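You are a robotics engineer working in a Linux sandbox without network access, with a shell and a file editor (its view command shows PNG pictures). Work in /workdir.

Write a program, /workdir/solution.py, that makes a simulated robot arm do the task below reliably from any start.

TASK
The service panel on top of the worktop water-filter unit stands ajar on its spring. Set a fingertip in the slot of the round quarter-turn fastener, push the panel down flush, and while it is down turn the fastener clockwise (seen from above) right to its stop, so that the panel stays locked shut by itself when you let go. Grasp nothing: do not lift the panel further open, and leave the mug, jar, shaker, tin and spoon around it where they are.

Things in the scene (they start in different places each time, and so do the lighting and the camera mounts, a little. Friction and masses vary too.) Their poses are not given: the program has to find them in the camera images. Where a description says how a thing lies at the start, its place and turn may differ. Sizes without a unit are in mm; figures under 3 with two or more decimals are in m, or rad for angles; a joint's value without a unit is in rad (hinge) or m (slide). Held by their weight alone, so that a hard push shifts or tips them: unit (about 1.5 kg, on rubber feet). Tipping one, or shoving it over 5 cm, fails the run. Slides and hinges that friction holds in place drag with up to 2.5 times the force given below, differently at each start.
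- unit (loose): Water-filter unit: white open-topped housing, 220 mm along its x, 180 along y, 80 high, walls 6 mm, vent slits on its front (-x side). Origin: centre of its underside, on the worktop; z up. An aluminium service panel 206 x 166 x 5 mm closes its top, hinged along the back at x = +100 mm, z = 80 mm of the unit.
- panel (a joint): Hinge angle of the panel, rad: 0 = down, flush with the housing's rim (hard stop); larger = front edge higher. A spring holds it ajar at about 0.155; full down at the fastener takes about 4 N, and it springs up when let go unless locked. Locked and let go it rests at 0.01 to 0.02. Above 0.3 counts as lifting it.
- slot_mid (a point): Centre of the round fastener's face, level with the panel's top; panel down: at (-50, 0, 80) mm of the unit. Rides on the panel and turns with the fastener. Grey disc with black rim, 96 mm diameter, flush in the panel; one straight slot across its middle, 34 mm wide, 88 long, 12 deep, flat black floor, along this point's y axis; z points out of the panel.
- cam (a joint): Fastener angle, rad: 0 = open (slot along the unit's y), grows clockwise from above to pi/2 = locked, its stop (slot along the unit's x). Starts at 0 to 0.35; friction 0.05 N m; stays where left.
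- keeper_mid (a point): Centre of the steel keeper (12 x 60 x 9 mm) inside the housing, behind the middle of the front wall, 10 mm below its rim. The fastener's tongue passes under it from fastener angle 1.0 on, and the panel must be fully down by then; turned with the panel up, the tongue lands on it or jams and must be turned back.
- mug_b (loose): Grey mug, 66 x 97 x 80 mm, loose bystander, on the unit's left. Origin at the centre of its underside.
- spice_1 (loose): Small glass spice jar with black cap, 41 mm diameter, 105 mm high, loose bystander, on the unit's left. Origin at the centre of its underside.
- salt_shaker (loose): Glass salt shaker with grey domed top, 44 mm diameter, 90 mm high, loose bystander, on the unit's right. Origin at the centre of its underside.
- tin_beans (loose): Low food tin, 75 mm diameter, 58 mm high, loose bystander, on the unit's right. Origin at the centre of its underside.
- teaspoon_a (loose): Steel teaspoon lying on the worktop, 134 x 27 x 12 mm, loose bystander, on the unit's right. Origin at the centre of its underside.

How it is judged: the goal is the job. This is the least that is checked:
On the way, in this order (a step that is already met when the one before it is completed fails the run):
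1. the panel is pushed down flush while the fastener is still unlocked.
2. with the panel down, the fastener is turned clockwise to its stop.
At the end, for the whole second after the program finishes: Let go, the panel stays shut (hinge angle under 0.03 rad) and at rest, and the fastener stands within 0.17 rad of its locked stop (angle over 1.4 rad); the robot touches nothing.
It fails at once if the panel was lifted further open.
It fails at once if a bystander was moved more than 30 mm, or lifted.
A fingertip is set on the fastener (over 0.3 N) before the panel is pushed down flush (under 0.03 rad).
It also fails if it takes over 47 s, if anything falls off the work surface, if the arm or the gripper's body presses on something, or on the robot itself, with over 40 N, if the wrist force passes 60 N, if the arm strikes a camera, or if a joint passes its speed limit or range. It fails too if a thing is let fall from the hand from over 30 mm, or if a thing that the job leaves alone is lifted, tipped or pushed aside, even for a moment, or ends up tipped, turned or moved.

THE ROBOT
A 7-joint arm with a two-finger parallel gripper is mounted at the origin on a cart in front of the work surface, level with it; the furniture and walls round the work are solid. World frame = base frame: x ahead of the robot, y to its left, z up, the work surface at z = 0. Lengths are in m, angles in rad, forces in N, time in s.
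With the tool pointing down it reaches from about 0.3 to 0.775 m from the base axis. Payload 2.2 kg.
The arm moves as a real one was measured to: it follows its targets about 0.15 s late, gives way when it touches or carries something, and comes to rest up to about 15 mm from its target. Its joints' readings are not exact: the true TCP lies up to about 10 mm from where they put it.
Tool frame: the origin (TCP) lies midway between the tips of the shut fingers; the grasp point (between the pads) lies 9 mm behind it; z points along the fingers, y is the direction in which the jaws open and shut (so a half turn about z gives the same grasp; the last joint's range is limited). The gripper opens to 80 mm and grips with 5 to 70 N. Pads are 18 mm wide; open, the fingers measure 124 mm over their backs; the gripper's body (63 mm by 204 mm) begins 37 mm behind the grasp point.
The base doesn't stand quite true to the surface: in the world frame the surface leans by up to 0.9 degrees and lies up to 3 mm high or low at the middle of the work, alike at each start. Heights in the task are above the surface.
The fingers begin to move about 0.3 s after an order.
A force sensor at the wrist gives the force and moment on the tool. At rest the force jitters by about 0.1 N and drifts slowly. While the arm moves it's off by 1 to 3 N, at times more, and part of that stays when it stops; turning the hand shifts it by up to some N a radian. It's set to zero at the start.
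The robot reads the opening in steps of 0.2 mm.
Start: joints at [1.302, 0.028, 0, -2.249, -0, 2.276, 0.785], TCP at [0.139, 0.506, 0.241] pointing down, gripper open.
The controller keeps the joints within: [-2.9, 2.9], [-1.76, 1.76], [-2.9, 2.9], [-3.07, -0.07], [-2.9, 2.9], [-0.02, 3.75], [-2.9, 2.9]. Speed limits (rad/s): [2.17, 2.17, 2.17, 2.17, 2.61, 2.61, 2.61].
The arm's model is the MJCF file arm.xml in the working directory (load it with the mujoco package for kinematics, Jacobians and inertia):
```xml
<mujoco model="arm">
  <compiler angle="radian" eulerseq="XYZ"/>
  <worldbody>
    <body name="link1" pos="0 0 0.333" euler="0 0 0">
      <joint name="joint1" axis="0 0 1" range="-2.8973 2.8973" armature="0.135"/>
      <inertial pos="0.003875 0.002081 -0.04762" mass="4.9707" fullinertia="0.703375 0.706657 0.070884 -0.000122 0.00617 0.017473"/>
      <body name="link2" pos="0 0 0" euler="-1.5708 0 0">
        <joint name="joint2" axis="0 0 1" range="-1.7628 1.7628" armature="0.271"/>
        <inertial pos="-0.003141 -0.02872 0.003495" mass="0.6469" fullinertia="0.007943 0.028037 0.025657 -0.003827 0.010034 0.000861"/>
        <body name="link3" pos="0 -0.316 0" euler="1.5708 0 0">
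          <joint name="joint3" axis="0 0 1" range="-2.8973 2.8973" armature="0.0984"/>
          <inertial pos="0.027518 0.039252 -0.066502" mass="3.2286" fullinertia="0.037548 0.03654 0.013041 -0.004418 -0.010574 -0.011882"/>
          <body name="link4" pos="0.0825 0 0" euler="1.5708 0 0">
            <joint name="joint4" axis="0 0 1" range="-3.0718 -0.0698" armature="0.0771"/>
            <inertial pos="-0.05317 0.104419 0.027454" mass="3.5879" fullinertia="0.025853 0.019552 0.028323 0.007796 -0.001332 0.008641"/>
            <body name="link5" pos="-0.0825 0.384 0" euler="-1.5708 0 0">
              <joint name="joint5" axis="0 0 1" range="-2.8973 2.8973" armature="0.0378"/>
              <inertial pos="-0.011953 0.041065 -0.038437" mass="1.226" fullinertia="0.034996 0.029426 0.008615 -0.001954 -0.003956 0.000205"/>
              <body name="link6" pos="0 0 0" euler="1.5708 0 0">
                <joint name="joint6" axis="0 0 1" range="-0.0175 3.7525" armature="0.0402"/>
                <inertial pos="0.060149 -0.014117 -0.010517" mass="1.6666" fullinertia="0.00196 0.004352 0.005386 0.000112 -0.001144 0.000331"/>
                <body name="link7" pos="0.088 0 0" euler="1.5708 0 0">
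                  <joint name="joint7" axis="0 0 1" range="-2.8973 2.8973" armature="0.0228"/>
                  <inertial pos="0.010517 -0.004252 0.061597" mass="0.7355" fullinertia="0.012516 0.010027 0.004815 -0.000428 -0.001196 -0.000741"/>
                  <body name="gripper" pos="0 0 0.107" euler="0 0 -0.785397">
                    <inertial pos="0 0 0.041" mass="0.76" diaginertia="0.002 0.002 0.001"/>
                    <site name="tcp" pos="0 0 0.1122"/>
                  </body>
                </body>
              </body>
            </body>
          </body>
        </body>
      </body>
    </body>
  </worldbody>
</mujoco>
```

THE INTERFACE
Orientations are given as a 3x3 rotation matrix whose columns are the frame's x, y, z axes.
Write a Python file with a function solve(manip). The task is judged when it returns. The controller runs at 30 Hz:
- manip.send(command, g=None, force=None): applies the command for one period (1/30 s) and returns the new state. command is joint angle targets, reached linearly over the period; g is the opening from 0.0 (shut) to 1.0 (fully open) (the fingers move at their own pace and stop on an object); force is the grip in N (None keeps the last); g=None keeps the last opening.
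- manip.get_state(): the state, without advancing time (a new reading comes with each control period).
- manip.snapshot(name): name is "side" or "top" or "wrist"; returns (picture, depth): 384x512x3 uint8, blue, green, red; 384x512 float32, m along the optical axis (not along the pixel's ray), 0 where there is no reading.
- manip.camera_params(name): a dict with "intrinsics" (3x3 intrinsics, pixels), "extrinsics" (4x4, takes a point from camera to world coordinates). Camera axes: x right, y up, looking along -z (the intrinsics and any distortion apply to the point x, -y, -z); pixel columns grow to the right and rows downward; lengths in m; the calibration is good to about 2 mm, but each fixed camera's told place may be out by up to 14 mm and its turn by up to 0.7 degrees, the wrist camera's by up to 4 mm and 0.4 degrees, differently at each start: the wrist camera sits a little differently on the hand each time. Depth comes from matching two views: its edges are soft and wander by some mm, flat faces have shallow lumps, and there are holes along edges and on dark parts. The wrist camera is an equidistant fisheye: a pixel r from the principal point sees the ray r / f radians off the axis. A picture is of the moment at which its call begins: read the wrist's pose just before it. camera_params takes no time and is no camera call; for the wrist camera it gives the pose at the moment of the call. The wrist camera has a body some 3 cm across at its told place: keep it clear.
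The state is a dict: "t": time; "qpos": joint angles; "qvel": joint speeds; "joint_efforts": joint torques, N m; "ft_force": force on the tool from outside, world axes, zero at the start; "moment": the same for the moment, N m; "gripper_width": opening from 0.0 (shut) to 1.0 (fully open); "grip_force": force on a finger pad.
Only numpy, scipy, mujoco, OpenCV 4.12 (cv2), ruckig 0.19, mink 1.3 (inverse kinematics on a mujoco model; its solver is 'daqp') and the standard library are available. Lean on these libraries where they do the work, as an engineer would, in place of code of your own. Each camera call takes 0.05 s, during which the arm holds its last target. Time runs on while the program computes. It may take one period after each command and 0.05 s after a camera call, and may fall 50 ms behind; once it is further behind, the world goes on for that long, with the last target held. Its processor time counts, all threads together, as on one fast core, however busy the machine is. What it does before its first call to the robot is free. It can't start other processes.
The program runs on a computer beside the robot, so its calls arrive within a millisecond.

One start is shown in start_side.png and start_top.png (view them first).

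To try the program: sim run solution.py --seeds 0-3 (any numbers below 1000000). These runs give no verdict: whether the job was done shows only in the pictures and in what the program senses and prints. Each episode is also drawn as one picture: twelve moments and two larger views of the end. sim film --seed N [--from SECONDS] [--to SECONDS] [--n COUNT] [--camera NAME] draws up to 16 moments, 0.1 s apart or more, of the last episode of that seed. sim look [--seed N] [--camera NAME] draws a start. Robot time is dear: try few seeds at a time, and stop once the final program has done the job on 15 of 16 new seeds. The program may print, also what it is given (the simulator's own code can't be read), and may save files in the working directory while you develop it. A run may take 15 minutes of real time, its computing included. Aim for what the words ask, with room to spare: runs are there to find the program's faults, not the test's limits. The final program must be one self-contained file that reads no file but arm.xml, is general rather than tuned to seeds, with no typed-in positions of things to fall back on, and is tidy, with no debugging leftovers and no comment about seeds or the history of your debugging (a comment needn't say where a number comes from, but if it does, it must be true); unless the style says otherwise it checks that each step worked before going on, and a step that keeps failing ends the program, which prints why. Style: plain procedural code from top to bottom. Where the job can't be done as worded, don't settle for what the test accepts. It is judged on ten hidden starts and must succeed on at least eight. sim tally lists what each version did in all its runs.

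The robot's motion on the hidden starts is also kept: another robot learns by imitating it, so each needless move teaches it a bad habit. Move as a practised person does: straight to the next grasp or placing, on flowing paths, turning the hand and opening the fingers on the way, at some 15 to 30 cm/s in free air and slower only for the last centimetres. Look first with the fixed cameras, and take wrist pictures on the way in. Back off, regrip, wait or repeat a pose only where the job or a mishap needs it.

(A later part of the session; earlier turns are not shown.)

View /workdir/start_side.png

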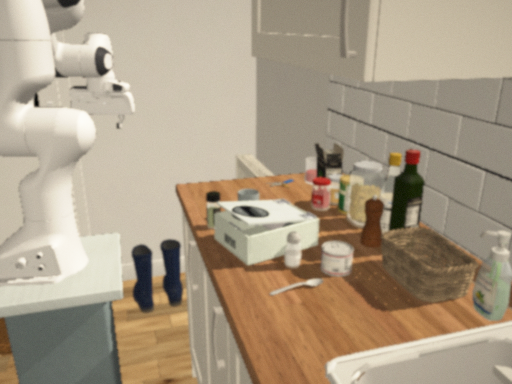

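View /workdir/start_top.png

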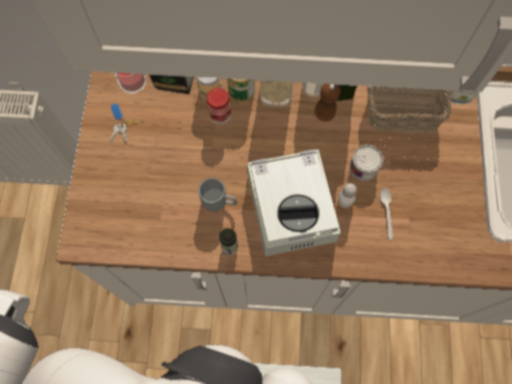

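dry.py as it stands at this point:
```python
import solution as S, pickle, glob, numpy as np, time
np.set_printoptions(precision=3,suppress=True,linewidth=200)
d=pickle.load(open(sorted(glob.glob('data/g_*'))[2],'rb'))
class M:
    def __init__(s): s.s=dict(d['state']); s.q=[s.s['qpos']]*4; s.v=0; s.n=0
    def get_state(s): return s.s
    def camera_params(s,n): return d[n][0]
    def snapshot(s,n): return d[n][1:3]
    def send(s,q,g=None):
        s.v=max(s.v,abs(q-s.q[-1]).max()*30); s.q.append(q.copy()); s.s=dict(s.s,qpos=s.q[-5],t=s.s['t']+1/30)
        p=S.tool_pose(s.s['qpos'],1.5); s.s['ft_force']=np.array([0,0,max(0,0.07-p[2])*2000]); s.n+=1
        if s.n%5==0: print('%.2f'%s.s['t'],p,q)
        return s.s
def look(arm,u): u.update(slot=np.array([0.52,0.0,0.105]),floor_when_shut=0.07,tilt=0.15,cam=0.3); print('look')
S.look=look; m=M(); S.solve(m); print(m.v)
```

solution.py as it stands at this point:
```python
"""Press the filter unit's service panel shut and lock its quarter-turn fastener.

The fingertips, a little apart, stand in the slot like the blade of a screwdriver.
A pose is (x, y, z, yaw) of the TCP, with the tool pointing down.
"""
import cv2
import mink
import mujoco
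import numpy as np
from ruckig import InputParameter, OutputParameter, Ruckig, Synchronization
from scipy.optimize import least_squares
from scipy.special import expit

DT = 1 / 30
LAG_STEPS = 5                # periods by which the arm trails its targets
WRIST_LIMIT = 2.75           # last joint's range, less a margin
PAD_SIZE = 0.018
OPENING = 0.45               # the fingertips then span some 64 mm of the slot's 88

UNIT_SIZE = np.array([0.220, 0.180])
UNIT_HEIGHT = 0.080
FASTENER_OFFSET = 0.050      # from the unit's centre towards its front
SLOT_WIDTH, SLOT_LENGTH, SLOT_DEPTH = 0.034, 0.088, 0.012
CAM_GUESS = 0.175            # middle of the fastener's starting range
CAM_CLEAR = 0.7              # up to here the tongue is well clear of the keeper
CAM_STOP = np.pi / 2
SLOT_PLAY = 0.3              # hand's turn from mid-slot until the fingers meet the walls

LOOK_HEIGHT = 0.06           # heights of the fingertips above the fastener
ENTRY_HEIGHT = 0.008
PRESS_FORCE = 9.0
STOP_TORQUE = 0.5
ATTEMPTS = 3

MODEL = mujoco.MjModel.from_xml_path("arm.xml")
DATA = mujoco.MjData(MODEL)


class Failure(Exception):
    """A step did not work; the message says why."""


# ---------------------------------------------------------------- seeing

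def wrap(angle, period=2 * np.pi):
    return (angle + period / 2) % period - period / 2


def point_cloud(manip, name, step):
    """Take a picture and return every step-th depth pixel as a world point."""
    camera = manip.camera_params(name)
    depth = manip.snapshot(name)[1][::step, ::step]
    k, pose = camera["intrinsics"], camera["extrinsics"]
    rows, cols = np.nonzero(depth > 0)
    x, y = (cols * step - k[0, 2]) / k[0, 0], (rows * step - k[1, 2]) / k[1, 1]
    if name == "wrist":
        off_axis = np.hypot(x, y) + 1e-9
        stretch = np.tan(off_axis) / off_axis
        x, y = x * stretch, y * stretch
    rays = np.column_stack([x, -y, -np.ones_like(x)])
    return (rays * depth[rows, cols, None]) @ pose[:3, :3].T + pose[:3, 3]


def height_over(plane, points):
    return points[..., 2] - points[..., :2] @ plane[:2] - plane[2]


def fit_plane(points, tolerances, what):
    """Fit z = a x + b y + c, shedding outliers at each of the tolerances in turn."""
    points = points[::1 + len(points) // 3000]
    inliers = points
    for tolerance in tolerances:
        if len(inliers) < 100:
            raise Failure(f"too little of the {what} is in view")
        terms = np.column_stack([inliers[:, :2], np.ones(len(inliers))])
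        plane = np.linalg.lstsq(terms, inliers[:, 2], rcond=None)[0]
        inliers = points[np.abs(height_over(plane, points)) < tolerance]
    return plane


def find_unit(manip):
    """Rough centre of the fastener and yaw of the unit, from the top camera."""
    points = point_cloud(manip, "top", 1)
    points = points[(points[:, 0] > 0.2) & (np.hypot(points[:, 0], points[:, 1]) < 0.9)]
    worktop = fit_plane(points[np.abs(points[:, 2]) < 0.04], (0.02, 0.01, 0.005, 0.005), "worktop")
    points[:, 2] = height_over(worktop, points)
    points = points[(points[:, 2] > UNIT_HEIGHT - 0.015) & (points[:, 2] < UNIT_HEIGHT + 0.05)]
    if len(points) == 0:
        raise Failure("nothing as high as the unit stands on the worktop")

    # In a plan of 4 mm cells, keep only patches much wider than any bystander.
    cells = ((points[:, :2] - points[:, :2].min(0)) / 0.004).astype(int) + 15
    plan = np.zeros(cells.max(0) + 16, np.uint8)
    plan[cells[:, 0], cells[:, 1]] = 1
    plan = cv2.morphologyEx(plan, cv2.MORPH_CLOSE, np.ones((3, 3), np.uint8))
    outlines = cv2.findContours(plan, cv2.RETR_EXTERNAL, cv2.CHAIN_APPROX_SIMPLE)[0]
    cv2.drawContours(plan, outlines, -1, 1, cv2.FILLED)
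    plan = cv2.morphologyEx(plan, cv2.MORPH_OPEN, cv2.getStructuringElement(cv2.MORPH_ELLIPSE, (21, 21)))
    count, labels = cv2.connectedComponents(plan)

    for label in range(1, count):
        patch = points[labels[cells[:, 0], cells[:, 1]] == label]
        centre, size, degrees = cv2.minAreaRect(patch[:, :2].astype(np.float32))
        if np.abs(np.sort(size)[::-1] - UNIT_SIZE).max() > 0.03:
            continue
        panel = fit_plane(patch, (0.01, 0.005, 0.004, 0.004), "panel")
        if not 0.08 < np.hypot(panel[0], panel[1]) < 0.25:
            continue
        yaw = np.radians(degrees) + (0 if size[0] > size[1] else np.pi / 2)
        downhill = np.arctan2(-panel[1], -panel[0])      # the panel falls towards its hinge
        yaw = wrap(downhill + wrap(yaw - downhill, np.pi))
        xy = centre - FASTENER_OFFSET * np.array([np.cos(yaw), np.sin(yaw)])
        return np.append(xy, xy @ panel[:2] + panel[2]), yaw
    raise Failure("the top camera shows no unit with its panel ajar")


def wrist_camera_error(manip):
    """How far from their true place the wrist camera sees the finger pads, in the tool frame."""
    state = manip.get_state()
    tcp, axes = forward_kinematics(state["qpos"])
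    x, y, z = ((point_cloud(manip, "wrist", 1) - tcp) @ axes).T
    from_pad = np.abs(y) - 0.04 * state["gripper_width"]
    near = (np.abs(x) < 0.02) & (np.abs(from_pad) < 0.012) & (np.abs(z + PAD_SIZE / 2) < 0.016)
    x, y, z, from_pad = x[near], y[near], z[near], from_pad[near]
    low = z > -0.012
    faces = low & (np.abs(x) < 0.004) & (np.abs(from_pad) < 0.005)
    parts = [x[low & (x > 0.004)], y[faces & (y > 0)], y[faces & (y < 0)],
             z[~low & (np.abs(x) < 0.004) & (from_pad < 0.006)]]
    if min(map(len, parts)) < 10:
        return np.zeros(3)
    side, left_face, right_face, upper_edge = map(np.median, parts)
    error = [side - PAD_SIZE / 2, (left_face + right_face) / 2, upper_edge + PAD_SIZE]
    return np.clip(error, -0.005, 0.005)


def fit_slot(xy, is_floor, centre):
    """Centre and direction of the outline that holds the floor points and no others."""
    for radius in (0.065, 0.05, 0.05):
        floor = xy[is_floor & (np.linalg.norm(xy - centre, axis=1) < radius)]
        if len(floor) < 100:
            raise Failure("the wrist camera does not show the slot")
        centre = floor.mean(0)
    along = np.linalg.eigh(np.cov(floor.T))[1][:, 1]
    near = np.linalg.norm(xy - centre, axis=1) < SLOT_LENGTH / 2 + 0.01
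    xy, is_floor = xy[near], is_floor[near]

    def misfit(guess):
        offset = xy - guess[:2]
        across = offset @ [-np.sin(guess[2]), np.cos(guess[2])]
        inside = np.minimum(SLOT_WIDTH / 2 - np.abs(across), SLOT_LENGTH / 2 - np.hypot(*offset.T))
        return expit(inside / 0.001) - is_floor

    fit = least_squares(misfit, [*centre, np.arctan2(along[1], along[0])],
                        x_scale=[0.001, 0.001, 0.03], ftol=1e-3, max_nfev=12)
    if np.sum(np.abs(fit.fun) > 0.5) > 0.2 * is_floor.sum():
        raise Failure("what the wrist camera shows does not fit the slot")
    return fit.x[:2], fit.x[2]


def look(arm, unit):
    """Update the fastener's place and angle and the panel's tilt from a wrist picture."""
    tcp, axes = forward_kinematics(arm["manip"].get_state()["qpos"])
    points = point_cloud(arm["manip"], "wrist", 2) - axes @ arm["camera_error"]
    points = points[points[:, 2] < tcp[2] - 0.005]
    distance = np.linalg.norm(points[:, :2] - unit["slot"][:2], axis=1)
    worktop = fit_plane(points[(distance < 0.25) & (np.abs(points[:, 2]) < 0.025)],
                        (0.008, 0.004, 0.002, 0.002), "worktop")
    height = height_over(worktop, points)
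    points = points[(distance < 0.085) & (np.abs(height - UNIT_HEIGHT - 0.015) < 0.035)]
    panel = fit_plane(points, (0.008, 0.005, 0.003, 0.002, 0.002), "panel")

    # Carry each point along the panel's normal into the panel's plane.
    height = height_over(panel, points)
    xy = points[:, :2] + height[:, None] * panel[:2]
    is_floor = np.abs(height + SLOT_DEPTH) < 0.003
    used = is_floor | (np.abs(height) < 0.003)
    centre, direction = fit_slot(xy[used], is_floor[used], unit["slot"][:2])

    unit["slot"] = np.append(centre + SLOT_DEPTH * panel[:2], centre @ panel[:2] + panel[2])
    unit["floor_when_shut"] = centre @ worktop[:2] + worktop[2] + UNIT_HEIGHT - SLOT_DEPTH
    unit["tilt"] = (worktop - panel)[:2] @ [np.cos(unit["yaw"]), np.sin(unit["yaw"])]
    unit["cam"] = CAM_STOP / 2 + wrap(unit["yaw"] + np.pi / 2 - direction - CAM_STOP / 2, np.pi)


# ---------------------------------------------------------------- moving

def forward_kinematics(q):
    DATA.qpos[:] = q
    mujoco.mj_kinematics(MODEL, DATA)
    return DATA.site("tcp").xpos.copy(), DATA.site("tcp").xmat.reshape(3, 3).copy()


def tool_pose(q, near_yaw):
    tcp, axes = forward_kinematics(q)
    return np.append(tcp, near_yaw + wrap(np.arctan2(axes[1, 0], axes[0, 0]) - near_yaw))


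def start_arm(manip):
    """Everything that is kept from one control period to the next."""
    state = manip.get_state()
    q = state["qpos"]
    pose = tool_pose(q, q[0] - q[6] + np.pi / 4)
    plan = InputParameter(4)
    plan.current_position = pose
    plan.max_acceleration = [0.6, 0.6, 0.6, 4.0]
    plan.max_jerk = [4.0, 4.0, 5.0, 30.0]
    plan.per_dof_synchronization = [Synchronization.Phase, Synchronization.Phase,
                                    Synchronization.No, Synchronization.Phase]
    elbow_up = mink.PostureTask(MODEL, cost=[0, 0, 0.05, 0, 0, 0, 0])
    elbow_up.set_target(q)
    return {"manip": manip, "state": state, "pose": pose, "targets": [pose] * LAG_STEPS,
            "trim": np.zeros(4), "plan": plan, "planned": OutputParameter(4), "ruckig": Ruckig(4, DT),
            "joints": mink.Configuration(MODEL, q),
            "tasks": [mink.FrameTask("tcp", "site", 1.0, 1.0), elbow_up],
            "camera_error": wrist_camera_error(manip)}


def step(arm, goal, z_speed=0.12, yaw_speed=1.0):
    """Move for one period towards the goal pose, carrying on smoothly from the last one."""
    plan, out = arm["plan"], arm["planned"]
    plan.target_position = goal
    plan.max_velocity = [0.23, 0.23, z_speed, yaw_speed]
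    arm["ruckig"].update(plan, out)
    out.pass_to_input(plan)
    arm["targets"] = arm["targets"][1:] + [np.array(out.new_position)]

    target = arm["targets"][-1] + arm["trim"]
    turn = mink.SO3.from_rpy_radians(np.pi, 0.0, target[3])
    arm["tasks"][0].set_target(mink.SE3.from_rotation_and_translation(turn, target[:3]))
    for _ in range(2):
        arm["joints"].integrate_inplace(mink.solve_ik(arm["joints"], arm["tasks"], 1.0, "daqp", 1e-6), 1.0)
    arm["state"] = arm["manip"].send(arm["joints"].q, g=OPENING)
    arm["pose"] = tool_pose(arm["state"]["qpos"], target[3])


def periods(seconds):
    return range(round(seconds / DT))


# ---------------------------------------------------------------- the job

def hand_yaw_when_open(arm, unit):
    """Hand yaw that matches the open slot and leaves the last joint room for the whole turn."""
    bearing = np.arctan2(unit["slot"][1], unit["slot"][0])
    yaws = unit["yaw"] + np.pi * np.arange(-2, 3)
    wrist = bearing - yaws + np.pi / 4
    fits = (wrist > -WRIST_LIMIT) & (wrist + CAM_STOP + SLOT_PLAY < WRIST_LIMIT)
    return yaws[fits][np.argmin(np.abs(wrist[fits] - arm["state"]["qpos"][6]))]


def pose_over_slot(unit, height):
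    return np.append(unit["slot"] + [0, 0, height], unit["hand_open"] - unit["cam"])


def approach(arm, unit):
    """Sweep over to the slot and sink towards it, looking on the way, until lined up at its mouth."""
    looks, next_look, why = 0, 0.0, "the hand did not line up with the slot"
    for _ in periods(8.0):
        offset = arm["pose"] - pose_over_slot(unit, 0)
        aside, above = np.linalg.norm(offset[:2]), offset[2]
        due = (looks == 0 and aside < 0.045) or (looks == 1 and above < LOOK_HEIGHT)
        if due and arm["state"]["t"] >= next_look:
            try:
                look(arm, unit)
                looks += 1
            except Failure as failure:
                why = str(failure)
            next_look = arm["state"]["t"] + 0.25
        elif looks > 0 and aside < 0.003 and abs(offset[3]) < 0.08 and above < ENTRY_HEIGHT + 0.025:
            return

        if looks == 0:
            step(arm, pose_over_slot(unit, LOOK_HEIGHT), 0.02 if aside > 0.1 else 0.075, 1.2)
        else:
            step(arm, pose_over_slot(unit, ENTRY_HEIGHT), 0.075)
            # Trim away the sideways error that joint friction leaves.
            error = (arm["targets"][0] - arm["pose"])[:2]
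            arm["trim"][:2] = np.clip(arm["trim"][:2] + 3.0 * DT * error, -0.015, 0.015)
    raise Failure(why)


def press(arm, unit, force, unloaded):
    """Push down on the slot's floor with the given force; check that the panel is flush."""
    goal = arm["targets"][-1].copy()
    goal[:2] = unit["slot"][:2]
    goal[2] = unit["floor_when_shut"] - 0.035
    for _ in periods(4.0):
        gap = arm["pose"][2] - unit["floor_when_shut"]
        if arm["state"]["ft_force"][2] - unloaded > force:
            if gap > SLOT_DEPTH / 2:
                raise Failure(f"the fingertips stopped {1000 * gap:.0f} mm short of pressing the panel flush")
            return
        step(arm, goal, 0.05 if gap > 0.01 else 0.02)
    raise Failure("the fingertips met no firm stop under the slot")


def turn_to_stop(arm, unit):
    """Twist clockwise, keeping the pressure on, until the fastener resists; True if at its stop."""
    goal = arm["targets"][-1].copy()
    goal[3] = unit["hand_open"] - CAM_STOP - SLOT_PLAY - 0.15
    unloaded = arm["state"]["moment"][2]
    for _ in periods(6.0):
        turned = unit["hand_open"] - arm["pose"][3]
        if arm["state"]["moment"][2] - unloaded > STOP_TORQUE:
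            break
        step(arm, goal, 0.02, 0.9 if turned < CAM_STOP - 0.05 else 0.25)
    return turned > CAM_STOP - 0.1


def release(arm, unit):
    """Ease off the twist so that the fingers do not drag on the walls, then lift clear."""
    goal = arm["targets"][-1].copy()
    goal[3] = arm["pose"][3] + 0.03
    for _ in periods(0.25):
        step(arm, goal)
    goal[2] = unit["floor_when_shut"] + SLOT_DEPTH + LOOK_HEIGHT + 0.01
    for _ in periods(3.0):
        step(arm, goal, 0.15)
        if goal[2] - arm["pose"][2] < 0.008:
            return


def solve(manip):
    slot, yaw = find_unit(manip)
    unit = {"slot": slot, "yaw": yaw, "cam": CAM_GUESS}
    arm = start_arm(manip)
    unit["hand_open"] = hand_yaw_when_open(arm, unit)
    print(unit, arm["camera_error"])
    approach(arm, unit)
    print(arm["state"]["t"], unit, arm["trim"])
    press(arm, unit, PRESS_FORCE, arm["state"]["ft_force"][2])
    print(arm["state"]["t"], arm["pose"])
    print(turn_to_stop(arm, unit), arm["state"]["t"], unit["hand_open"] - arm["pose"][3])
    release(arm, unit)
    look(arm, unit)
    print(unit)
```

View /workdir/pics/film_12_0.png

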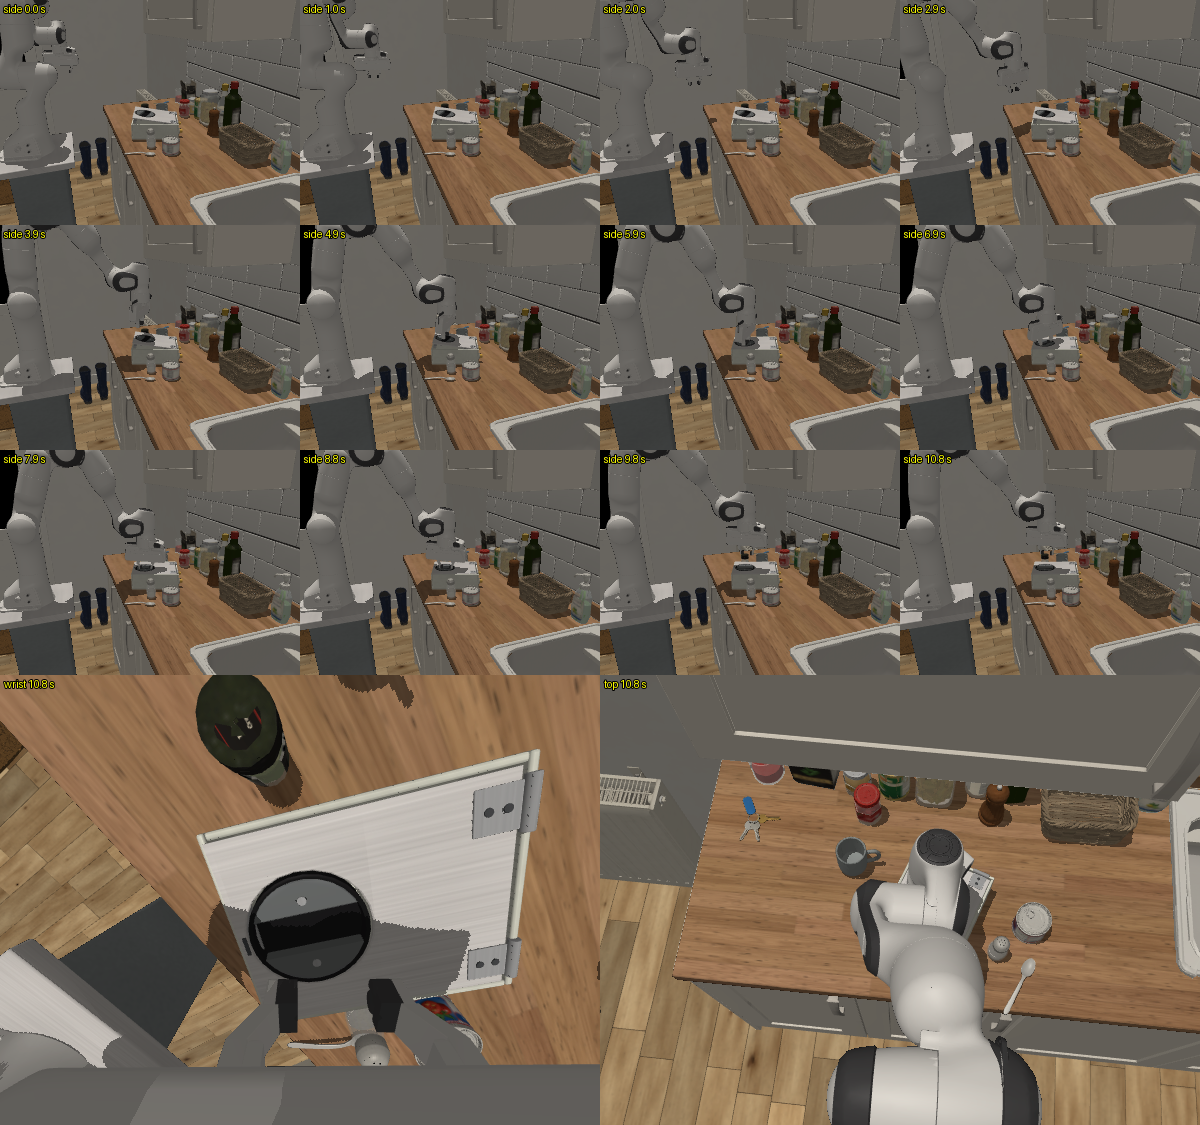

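```bash
cd /workdir; python3 - <<'E'
s=open('solution.py').read()
a=s.index('def start_arm'); 
s=s[:a]+'''def start_planner(position, acceleration, jerk):
    plan = InputParameter(len(position))
    plan.current_position = position
    plan.max_acceleration = acceleration
    plan.max_jerk = jerk
    plan.synchronization = Synchronization.Phase
    return Ruckig(len(position), DT), plan, OutputParameter(len(position))


def next_point(planner, goal, speed):
    ruckig, plan, planned = planner
    plan.target_position = goal
    plan.max_velocity = speed
    ruckig.update(plan, planned)
    planned.pass_to_input(plan)
    return planned.new_position


def start_arm(manip):
    """Everything that is kept from one control period to the next."""
    state = manip.get_state()
    q = state["qpos"]
    pose = tool_pose(q, q[0] - q[6] + np.pi / 4)
    elbow_up = mink.PostureTask(MODEL, cost=[0, 0, 0.05, 0, 0, 0, 0])
    elbow_up.set_target(q)
    return {"manip": manip, "state": state, "pose": pose, "force": state["ft_force"],
            "targets": [pose] * LAG_STEPS, "trim": np.zeros(4),
            "level_planner": start_planner(pose[[0, 1, 3]], [0.6, 0.6, 4.0], [4.0, 4.0, 30.0]),
            "height_planner": start_planner(pose[[2]], [0.6], [5.0]),
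            "joints": mink.Configuration(MODEL, q),
            "tasks": [mink.FrameTask("tcp", "site", 1.0, 1.0), elbow_up],
            "camera_error": wrist_camera_error(manip)}


def step(arm, goal, z_speed, yaw_speed=1.1):
    """Move for one period towards the goal pose, carrying on smoothly from the last one."""
    x, y, yaw = next_point(arm["level_planner"], goal[[0, 1, 3]], [0.22, 0.22, yaw_speed])
    z, = next_point(arm["height_planner"], goal[[2]], [z_speed])
    arm["targets"] = arm["targets"][1:] + [np.array([x, y, z, yaw])]

    target = arm["targets"][-1] + arm["trim"]
    turn = mink.SO3.from_rpy_radians(np.pi, 0.0, target[3])
    arm["tasks"][0].set_target(mink.SE3.from_rotation_and_translation(turn, target[:3]))
    for _ in range(2):
        arm["joints"].integrate_inplace(mink.solve_ik(arm["joints"], arm["tasks"], 1.0, "daqp", 1e-6), 1.0)
    arm["state"] = arm["manip"].send(arm["joints"].q, g=OPENING)
    arm["pose"] = tool_pose(arm["state"]["qpos"], yaw)
    arm["force"] = 0.7 * arm["force"] + 0.3 * arm["state"]["ft_force"]


def trim_sideways(arm, shift):
    arm["trim"][:2] = np.clip(arm["trim"][:2] + shift, -0.015, 0.015)


def cancel_drift(arm):
    """In free air: take out the sideways error that joint friction leaves."""
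    trim_sideways(arm, 3.0 * DT * (arm["targets"][0] - arm["pose"])[:2])


def give_way(arm):
    """In contact: yield to sideways load, so as not to shove the unit."""
    load = (arm["force"] - arm["unloaded"])[:2]
    trim_sideways(arm, GIVE * DT * (load - np.clip(load, -1.5, 1.5)))


def pressure(arm):
    return arm["force"][2] - arm["unloaded"][2]


def periods(seconds):
    return range(round(seconds / DT))


# ---------------------------------------------------------------- the job

def hand_yaw_when_open(arm, unit):
    """Hand yaw that matches the open slot and leaves the last joint room for the whole turn."""
    bearing = np.arctan2(unit["slot"][1], unit["slot"][0])
    yaws = unit["yaw"] + np.pi * np.arange(-2, 3)
    wrist = bearing - yaws + np.pi / 4
    fits = (wrist > -WRIST_LIMIT) & (wrist + FULL_TURN < WRIST_LIMIT)
    return yaws[fits][np.argmin(np.abs(wrist[fits] - arm["state"]["qpos"][6]))]


def pose_over_slot(unit, height):
    return np.append(unit["slot"] + [0, 0, height], unit["hand_open"] - unit["cam"])


def approach(arm, unit):
    """Sweep over to the slot and sink towards it, looking on the way, until lined up at its mouth."""
    looks, next_look, why = 0, 0.0, "the hand did not line up with the slot"
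    for _ in periods(8.0):
        offset = arm["pose"] - pose_over_slot(unit, 0)
        aside, above = np.linalg.norm(offset[:2]), offset[2]
        due = (looks == 0 and aside < 0.07) or (looks == 1 and above < LOOK_HEIGHT)
        if due and arm["state"]["t"] >= next_look:
            try:
                look(arm, unit)
                looks += 1
            except Failure as failure:
                why = str(failure)
            next_look = arm["state"]["t"] + 0.25
        elif looks > 0 and aside < 0.004 and abs(offset[3]) < 0.1 and above < ENTRY_HEIGHT + 0.025:
            arm["unloaded"] = arm["force"]
            return

        height = ENTRY_HEIGHT if looks > 0 else LOOK_HEIGHT
        step(arm, pose_over_slot(unit, height), 0.02 if aside > 0.1 else 0.08)
        if looks > 0 and aside < 0.02:
            cancel_drift(arm)
    raise Failure(why)


def press(arm, unit, force):
    """Go down until the force is felt; return how far above a shut panel's slot floor that was."""
    goal = arm["targets"][-1].copy()
    if arm["pose"][2] > unit["slot"][2]:
        goal = pose_over_slot(unit, 0)
    goal[2] = unit["floor_when_shut"] - 0.035
    for _ in periods(4.0):
        gap = arm["pose"][2] - unit["floor_when_shut"]
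        if pressure(arm) > force:
            return gap
        step(arm, goal, np.clip(2.5 * gap, 0.025, 0.06))
        if arm["pose"][2] > unit["slot"][2] - SLOT_DEPTH:
            cancel_drift(arm)
        else:
            give_way(arm)
    raise Failure("the fingertips met no firm stop under the slot")


def twist(arm, unit, angle, force):
    """Turn the hand to the angle (clockwise from the open slot) while pressing with the force.

    Stops early when the fastener resists, and returns whether it did."""
    goal = arm["targets"][-1].copy()
    goal[3] = unit["hand_open"] - angle
    deepest = goal[2] - 0.012
    untwisted = arm["state"]["moment"][2]
    for _ in periods(5.0):
        if abs(arm["state"]["moment"][2] - untwisted) > STOP_TORQUE:
            return True
        if abs(arm["pose"][3] - goal[3]) < 0.04:
            break
        to_stop = CAM_STOP + SLOT_PLAY - (unit["hand_open"] - arm["targets"][-1][3])
        goal[2] = max(goal[2] + GIVE * DT * (pressure(arm) - force), deepest)
        step(arm, goal, 0.025, np.clip(4.0 * to_stop, 0.25, 1.0))
        give_way(arm)
    return False


def press_and_lock(arm, unit, force):
    gap = press(arm, unit, force)
    if unit["tilt"] > SHUT_TILT and unit["cam"] > CAM_CLEAR:
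        # The tongue is over the keeper: turn it back before the panel can go down.
        twist(arm, unit, CAM_CLEAR - SLOT_PLAY, force / 2)
        gap = press(arm, unit, force)
    if gap > SLOT_DEPTH / 2:
        raise Failure(f"the fingertips stopped {1000 * gap:.0f} mm short of pressing the panel flush")
    if not twist(arm, unit, FULL_TURN, force):
        raise Failure("the fastener's stop was not felt")


def let_go(arm, unit):
    """Lift clear, easing off the twist so that the fingers do not drag on the slot's walls."""
    goal = arm["targets"][-1].copy()
    goal[2] = unit["slot"][2] + LOOK_HEIGHT
    goal[3] = arm["pose"][3] + 0.02
    for _ in periods(3.0):
        step(arm, goal, 0.15)
        cancel_drift(arm)
        if goal[2] - arm["pose"][2] < 0.01:
            return


def solve(manip):
    try:
        slot, yaw = find_unit(manip)
        unit = {"slot": slot, "yaw": yaw, "cam": CAM_GUESS}
        arm = start_arm(manip)
        unit["hand_open"] = hand_yaw_when_open(arm, unit)
        for attempt in range(ATTEMPTS):
            approach(arm, unit)
            try:
                press_and_lock(arm, unit, PRESS_FORCE + 3.0 * attempt)
            except Failure as failure:
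                print(f"Attempt {attempt + 1}: {failure}.")
            let_go(arm, unit)
            look(arm, unit)
            print(f"Let go: panel at {unit['tilt']:.3f} rad, fastener at {unit['cam']:.2f} rad.")
            if unit["tilt"] < SHUT_TILT and unit["cam"] > CAM_STOP - 0.1:
                print("The panel is locked shut.")
                return
        raise Failure(f"the panel is not locked shut after {ATTEMPTS} attempts")
    except Failure as failure:
        print(f"Stopped: {failure}.")
'''
s=s.replace('''SLOT_PLAY = 0.3              # hand's turn from mid-slot until the fingers meet the walls
''','''SHUT_TILT = 0.03
SLOT_PLAY = 0.27             # hand's turn from mid-slot until the fingers meet the walls
FULL_TURN = CAM_STOP + SLOT_PLAY + 0.2       # the hand never turns further than this
''').replace("STOP_TORQUE = 0.5\n","STOP_TORQUE = 0.45\nGIVE = 0.002                 # m/s by which the hand yields per N of unwanted force\n").replace("WRIST_LIMIT = 2.75 ","WRIST_LIMIT = 2.8  ")
open('solution.py','w').write(s)
E
sed -i 's/^def look(arm,u).*/def look(arm,u): u.update(slot=np.array([0.52,0.0,0.105]),floor_when_shut=0.07,tilt=0.15,cam=0.3)/' dry.py; python3 dry.py | awk 'NR%2==0' | head -32;  python3 dry.py | tail -4
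```

```text
0.33 [0.143 0.501 0.237 1.316] [ 1.261 -0.003  0.    -2.309 -0.     2.306  0.69 ]
0.67 [0.186 0.446 0.23  1.464] [ 1.107 -0.116  0.    -2.462  0.     2.347  0.35 ]
1.00 [0.242 0.372 0.223 1.66 ] [ 0.914 -0.197  0.    -2.572  0.     2.375 -0.039]
1.33 [0.298 0.299 0.217 1.857] [ 0.699 -0.225  0.    -2.622  0.     2.397 -0.45 ]
1.67 [0.354 0.226 0.21  2.053] [ 0.48  -0.193  0.    -2.61   0.     2.416 -0.866]
2.00 [0.41  0.152 0.203 2.249] [ 0.277 -0.107  0.    -2.535  0.     2.428 -1.266]
2.33 [0.466 0.079 0.197 2.445] [ 0.104  0.017  0.    -2.406 -0.     2.423 -1.632]
2.67 [0.507 0.023 0.18  2.571] [ 0.017  0.123  0.    -2.341 -0.     2.464 -1.728]
3.00 [0.52  0.    0.154 2.48 ] [-0.     0.194  0.    -2.328 -0.     2.522 -1.694]
3.33 [ 0.52  -0.     0.127  2.479] [-0.     0.25   0.    -2.332 -0.     2.581 -1.694]
3.67 [0.52  0.    0.108 2.479] [-0.     0.291  0.    -2.331 -0.     2.622 -1.694]
4.00 [ 0.52  -0.     0.088  2.479] [-0.     0.339  0.    -2.327 -0.     2.666 -1.694]
4.33 [0.52  0.    0.074 2.479] [-0.     0.363  0.    -2.324 -0.     2.687 -1.694]
4.67 [0.52  0.    0.066 2.479] [-0.     0.384  0.    -2.321 -0.     2.705 -1.694]
5.00 [0.52  0.    0.058 2.474] [-0.     0.389  0.    -2.32  -0.     2.709 -1.635]
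5.33 [0.52  0.    0.066 2.238] [-0.     0.37   0.    -2.323 -0.     2.693 -1.319]
5.67 [0.52  0.    0.069 1.904] [-0.     0.372  0.    -2.323 -0.     2.695 -0.985]
6.00 [0.52  0.    0.065 1.571] [-0.     0.381  0.    -2.322 -0.     2.702 -0.652]
6.33 [0.52  0.    0.064 1.238] [-0.     0.379  0.    -2.322 -0.     2.701 -0.32 ]
6.67 [0.52  0.    0.066 0.987] [-0.     0.375  0.    -2.322 -0.     2.698 -0.195]
7.00 [0.52  0.    0.066 0.952] [-0.     0.377  0.    -2.322 -0.     2.699 -0.134]
7.33 [0.52  0.    0.065 0.869] [-0.     0.378  0.    -2.322 -0.     2.7   -0.05 ]
7.67 [0.52  0.    0.065 0.786] [-0.     0.377  0.    -2.322 -0.     2.699  0.033]
7.83 [0.52  0.    0.065 0.746] [-0.     0.371  0.    -2.323 -0.     2.694  0.036]
8.17 [0.52  0.    0.089 0.796] [-0.     0.271  0.    -2.332 -0.     2.602 -0.012]
8.50 [ 0.52  -0.     0.139  0.797] [-0.     0.166  0.    -2.324 -0.     2.49  -0.012]
8.67 [0.52  0.    0.16  0.797] [-0.     0.149  0.    -2.321 -0.     2.47  -0.012]
9.00 [ 0.52  -0.     0.155  0.856] [-0.     0.192  0.    -2.328 -0.     2.52  -0.191]
9.33 [ 0.52  -0.     0.128  1.196] [-0.     0.251  0.    -2.332 -0.     2.582 -0.557]
9.67 [0.52  0.    0.113 1.563] [-0.     0.262  0.    -2.332 -0.     2.593 -0.924]
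10.00 [0.52  0.    0.113 1.929] [-0.     0.262  0.    -2.332 -0.     2.593 -1.291]
10.33 [0.52  0.    0.113 2.296] [-0.     0.262  0.    -2.332 -0.     2.593 -1.633]
23.00 [ 0.52  -0.     0.151  0.797] [-0.     0.153  0.    -2.322 -0.     2.475 -0.012]
Let go: panel at 0.150 rad, fastener at 0.30 rad.
Stopped: the panel is not locked shut after 3 attempts.
1.251167752843062
```

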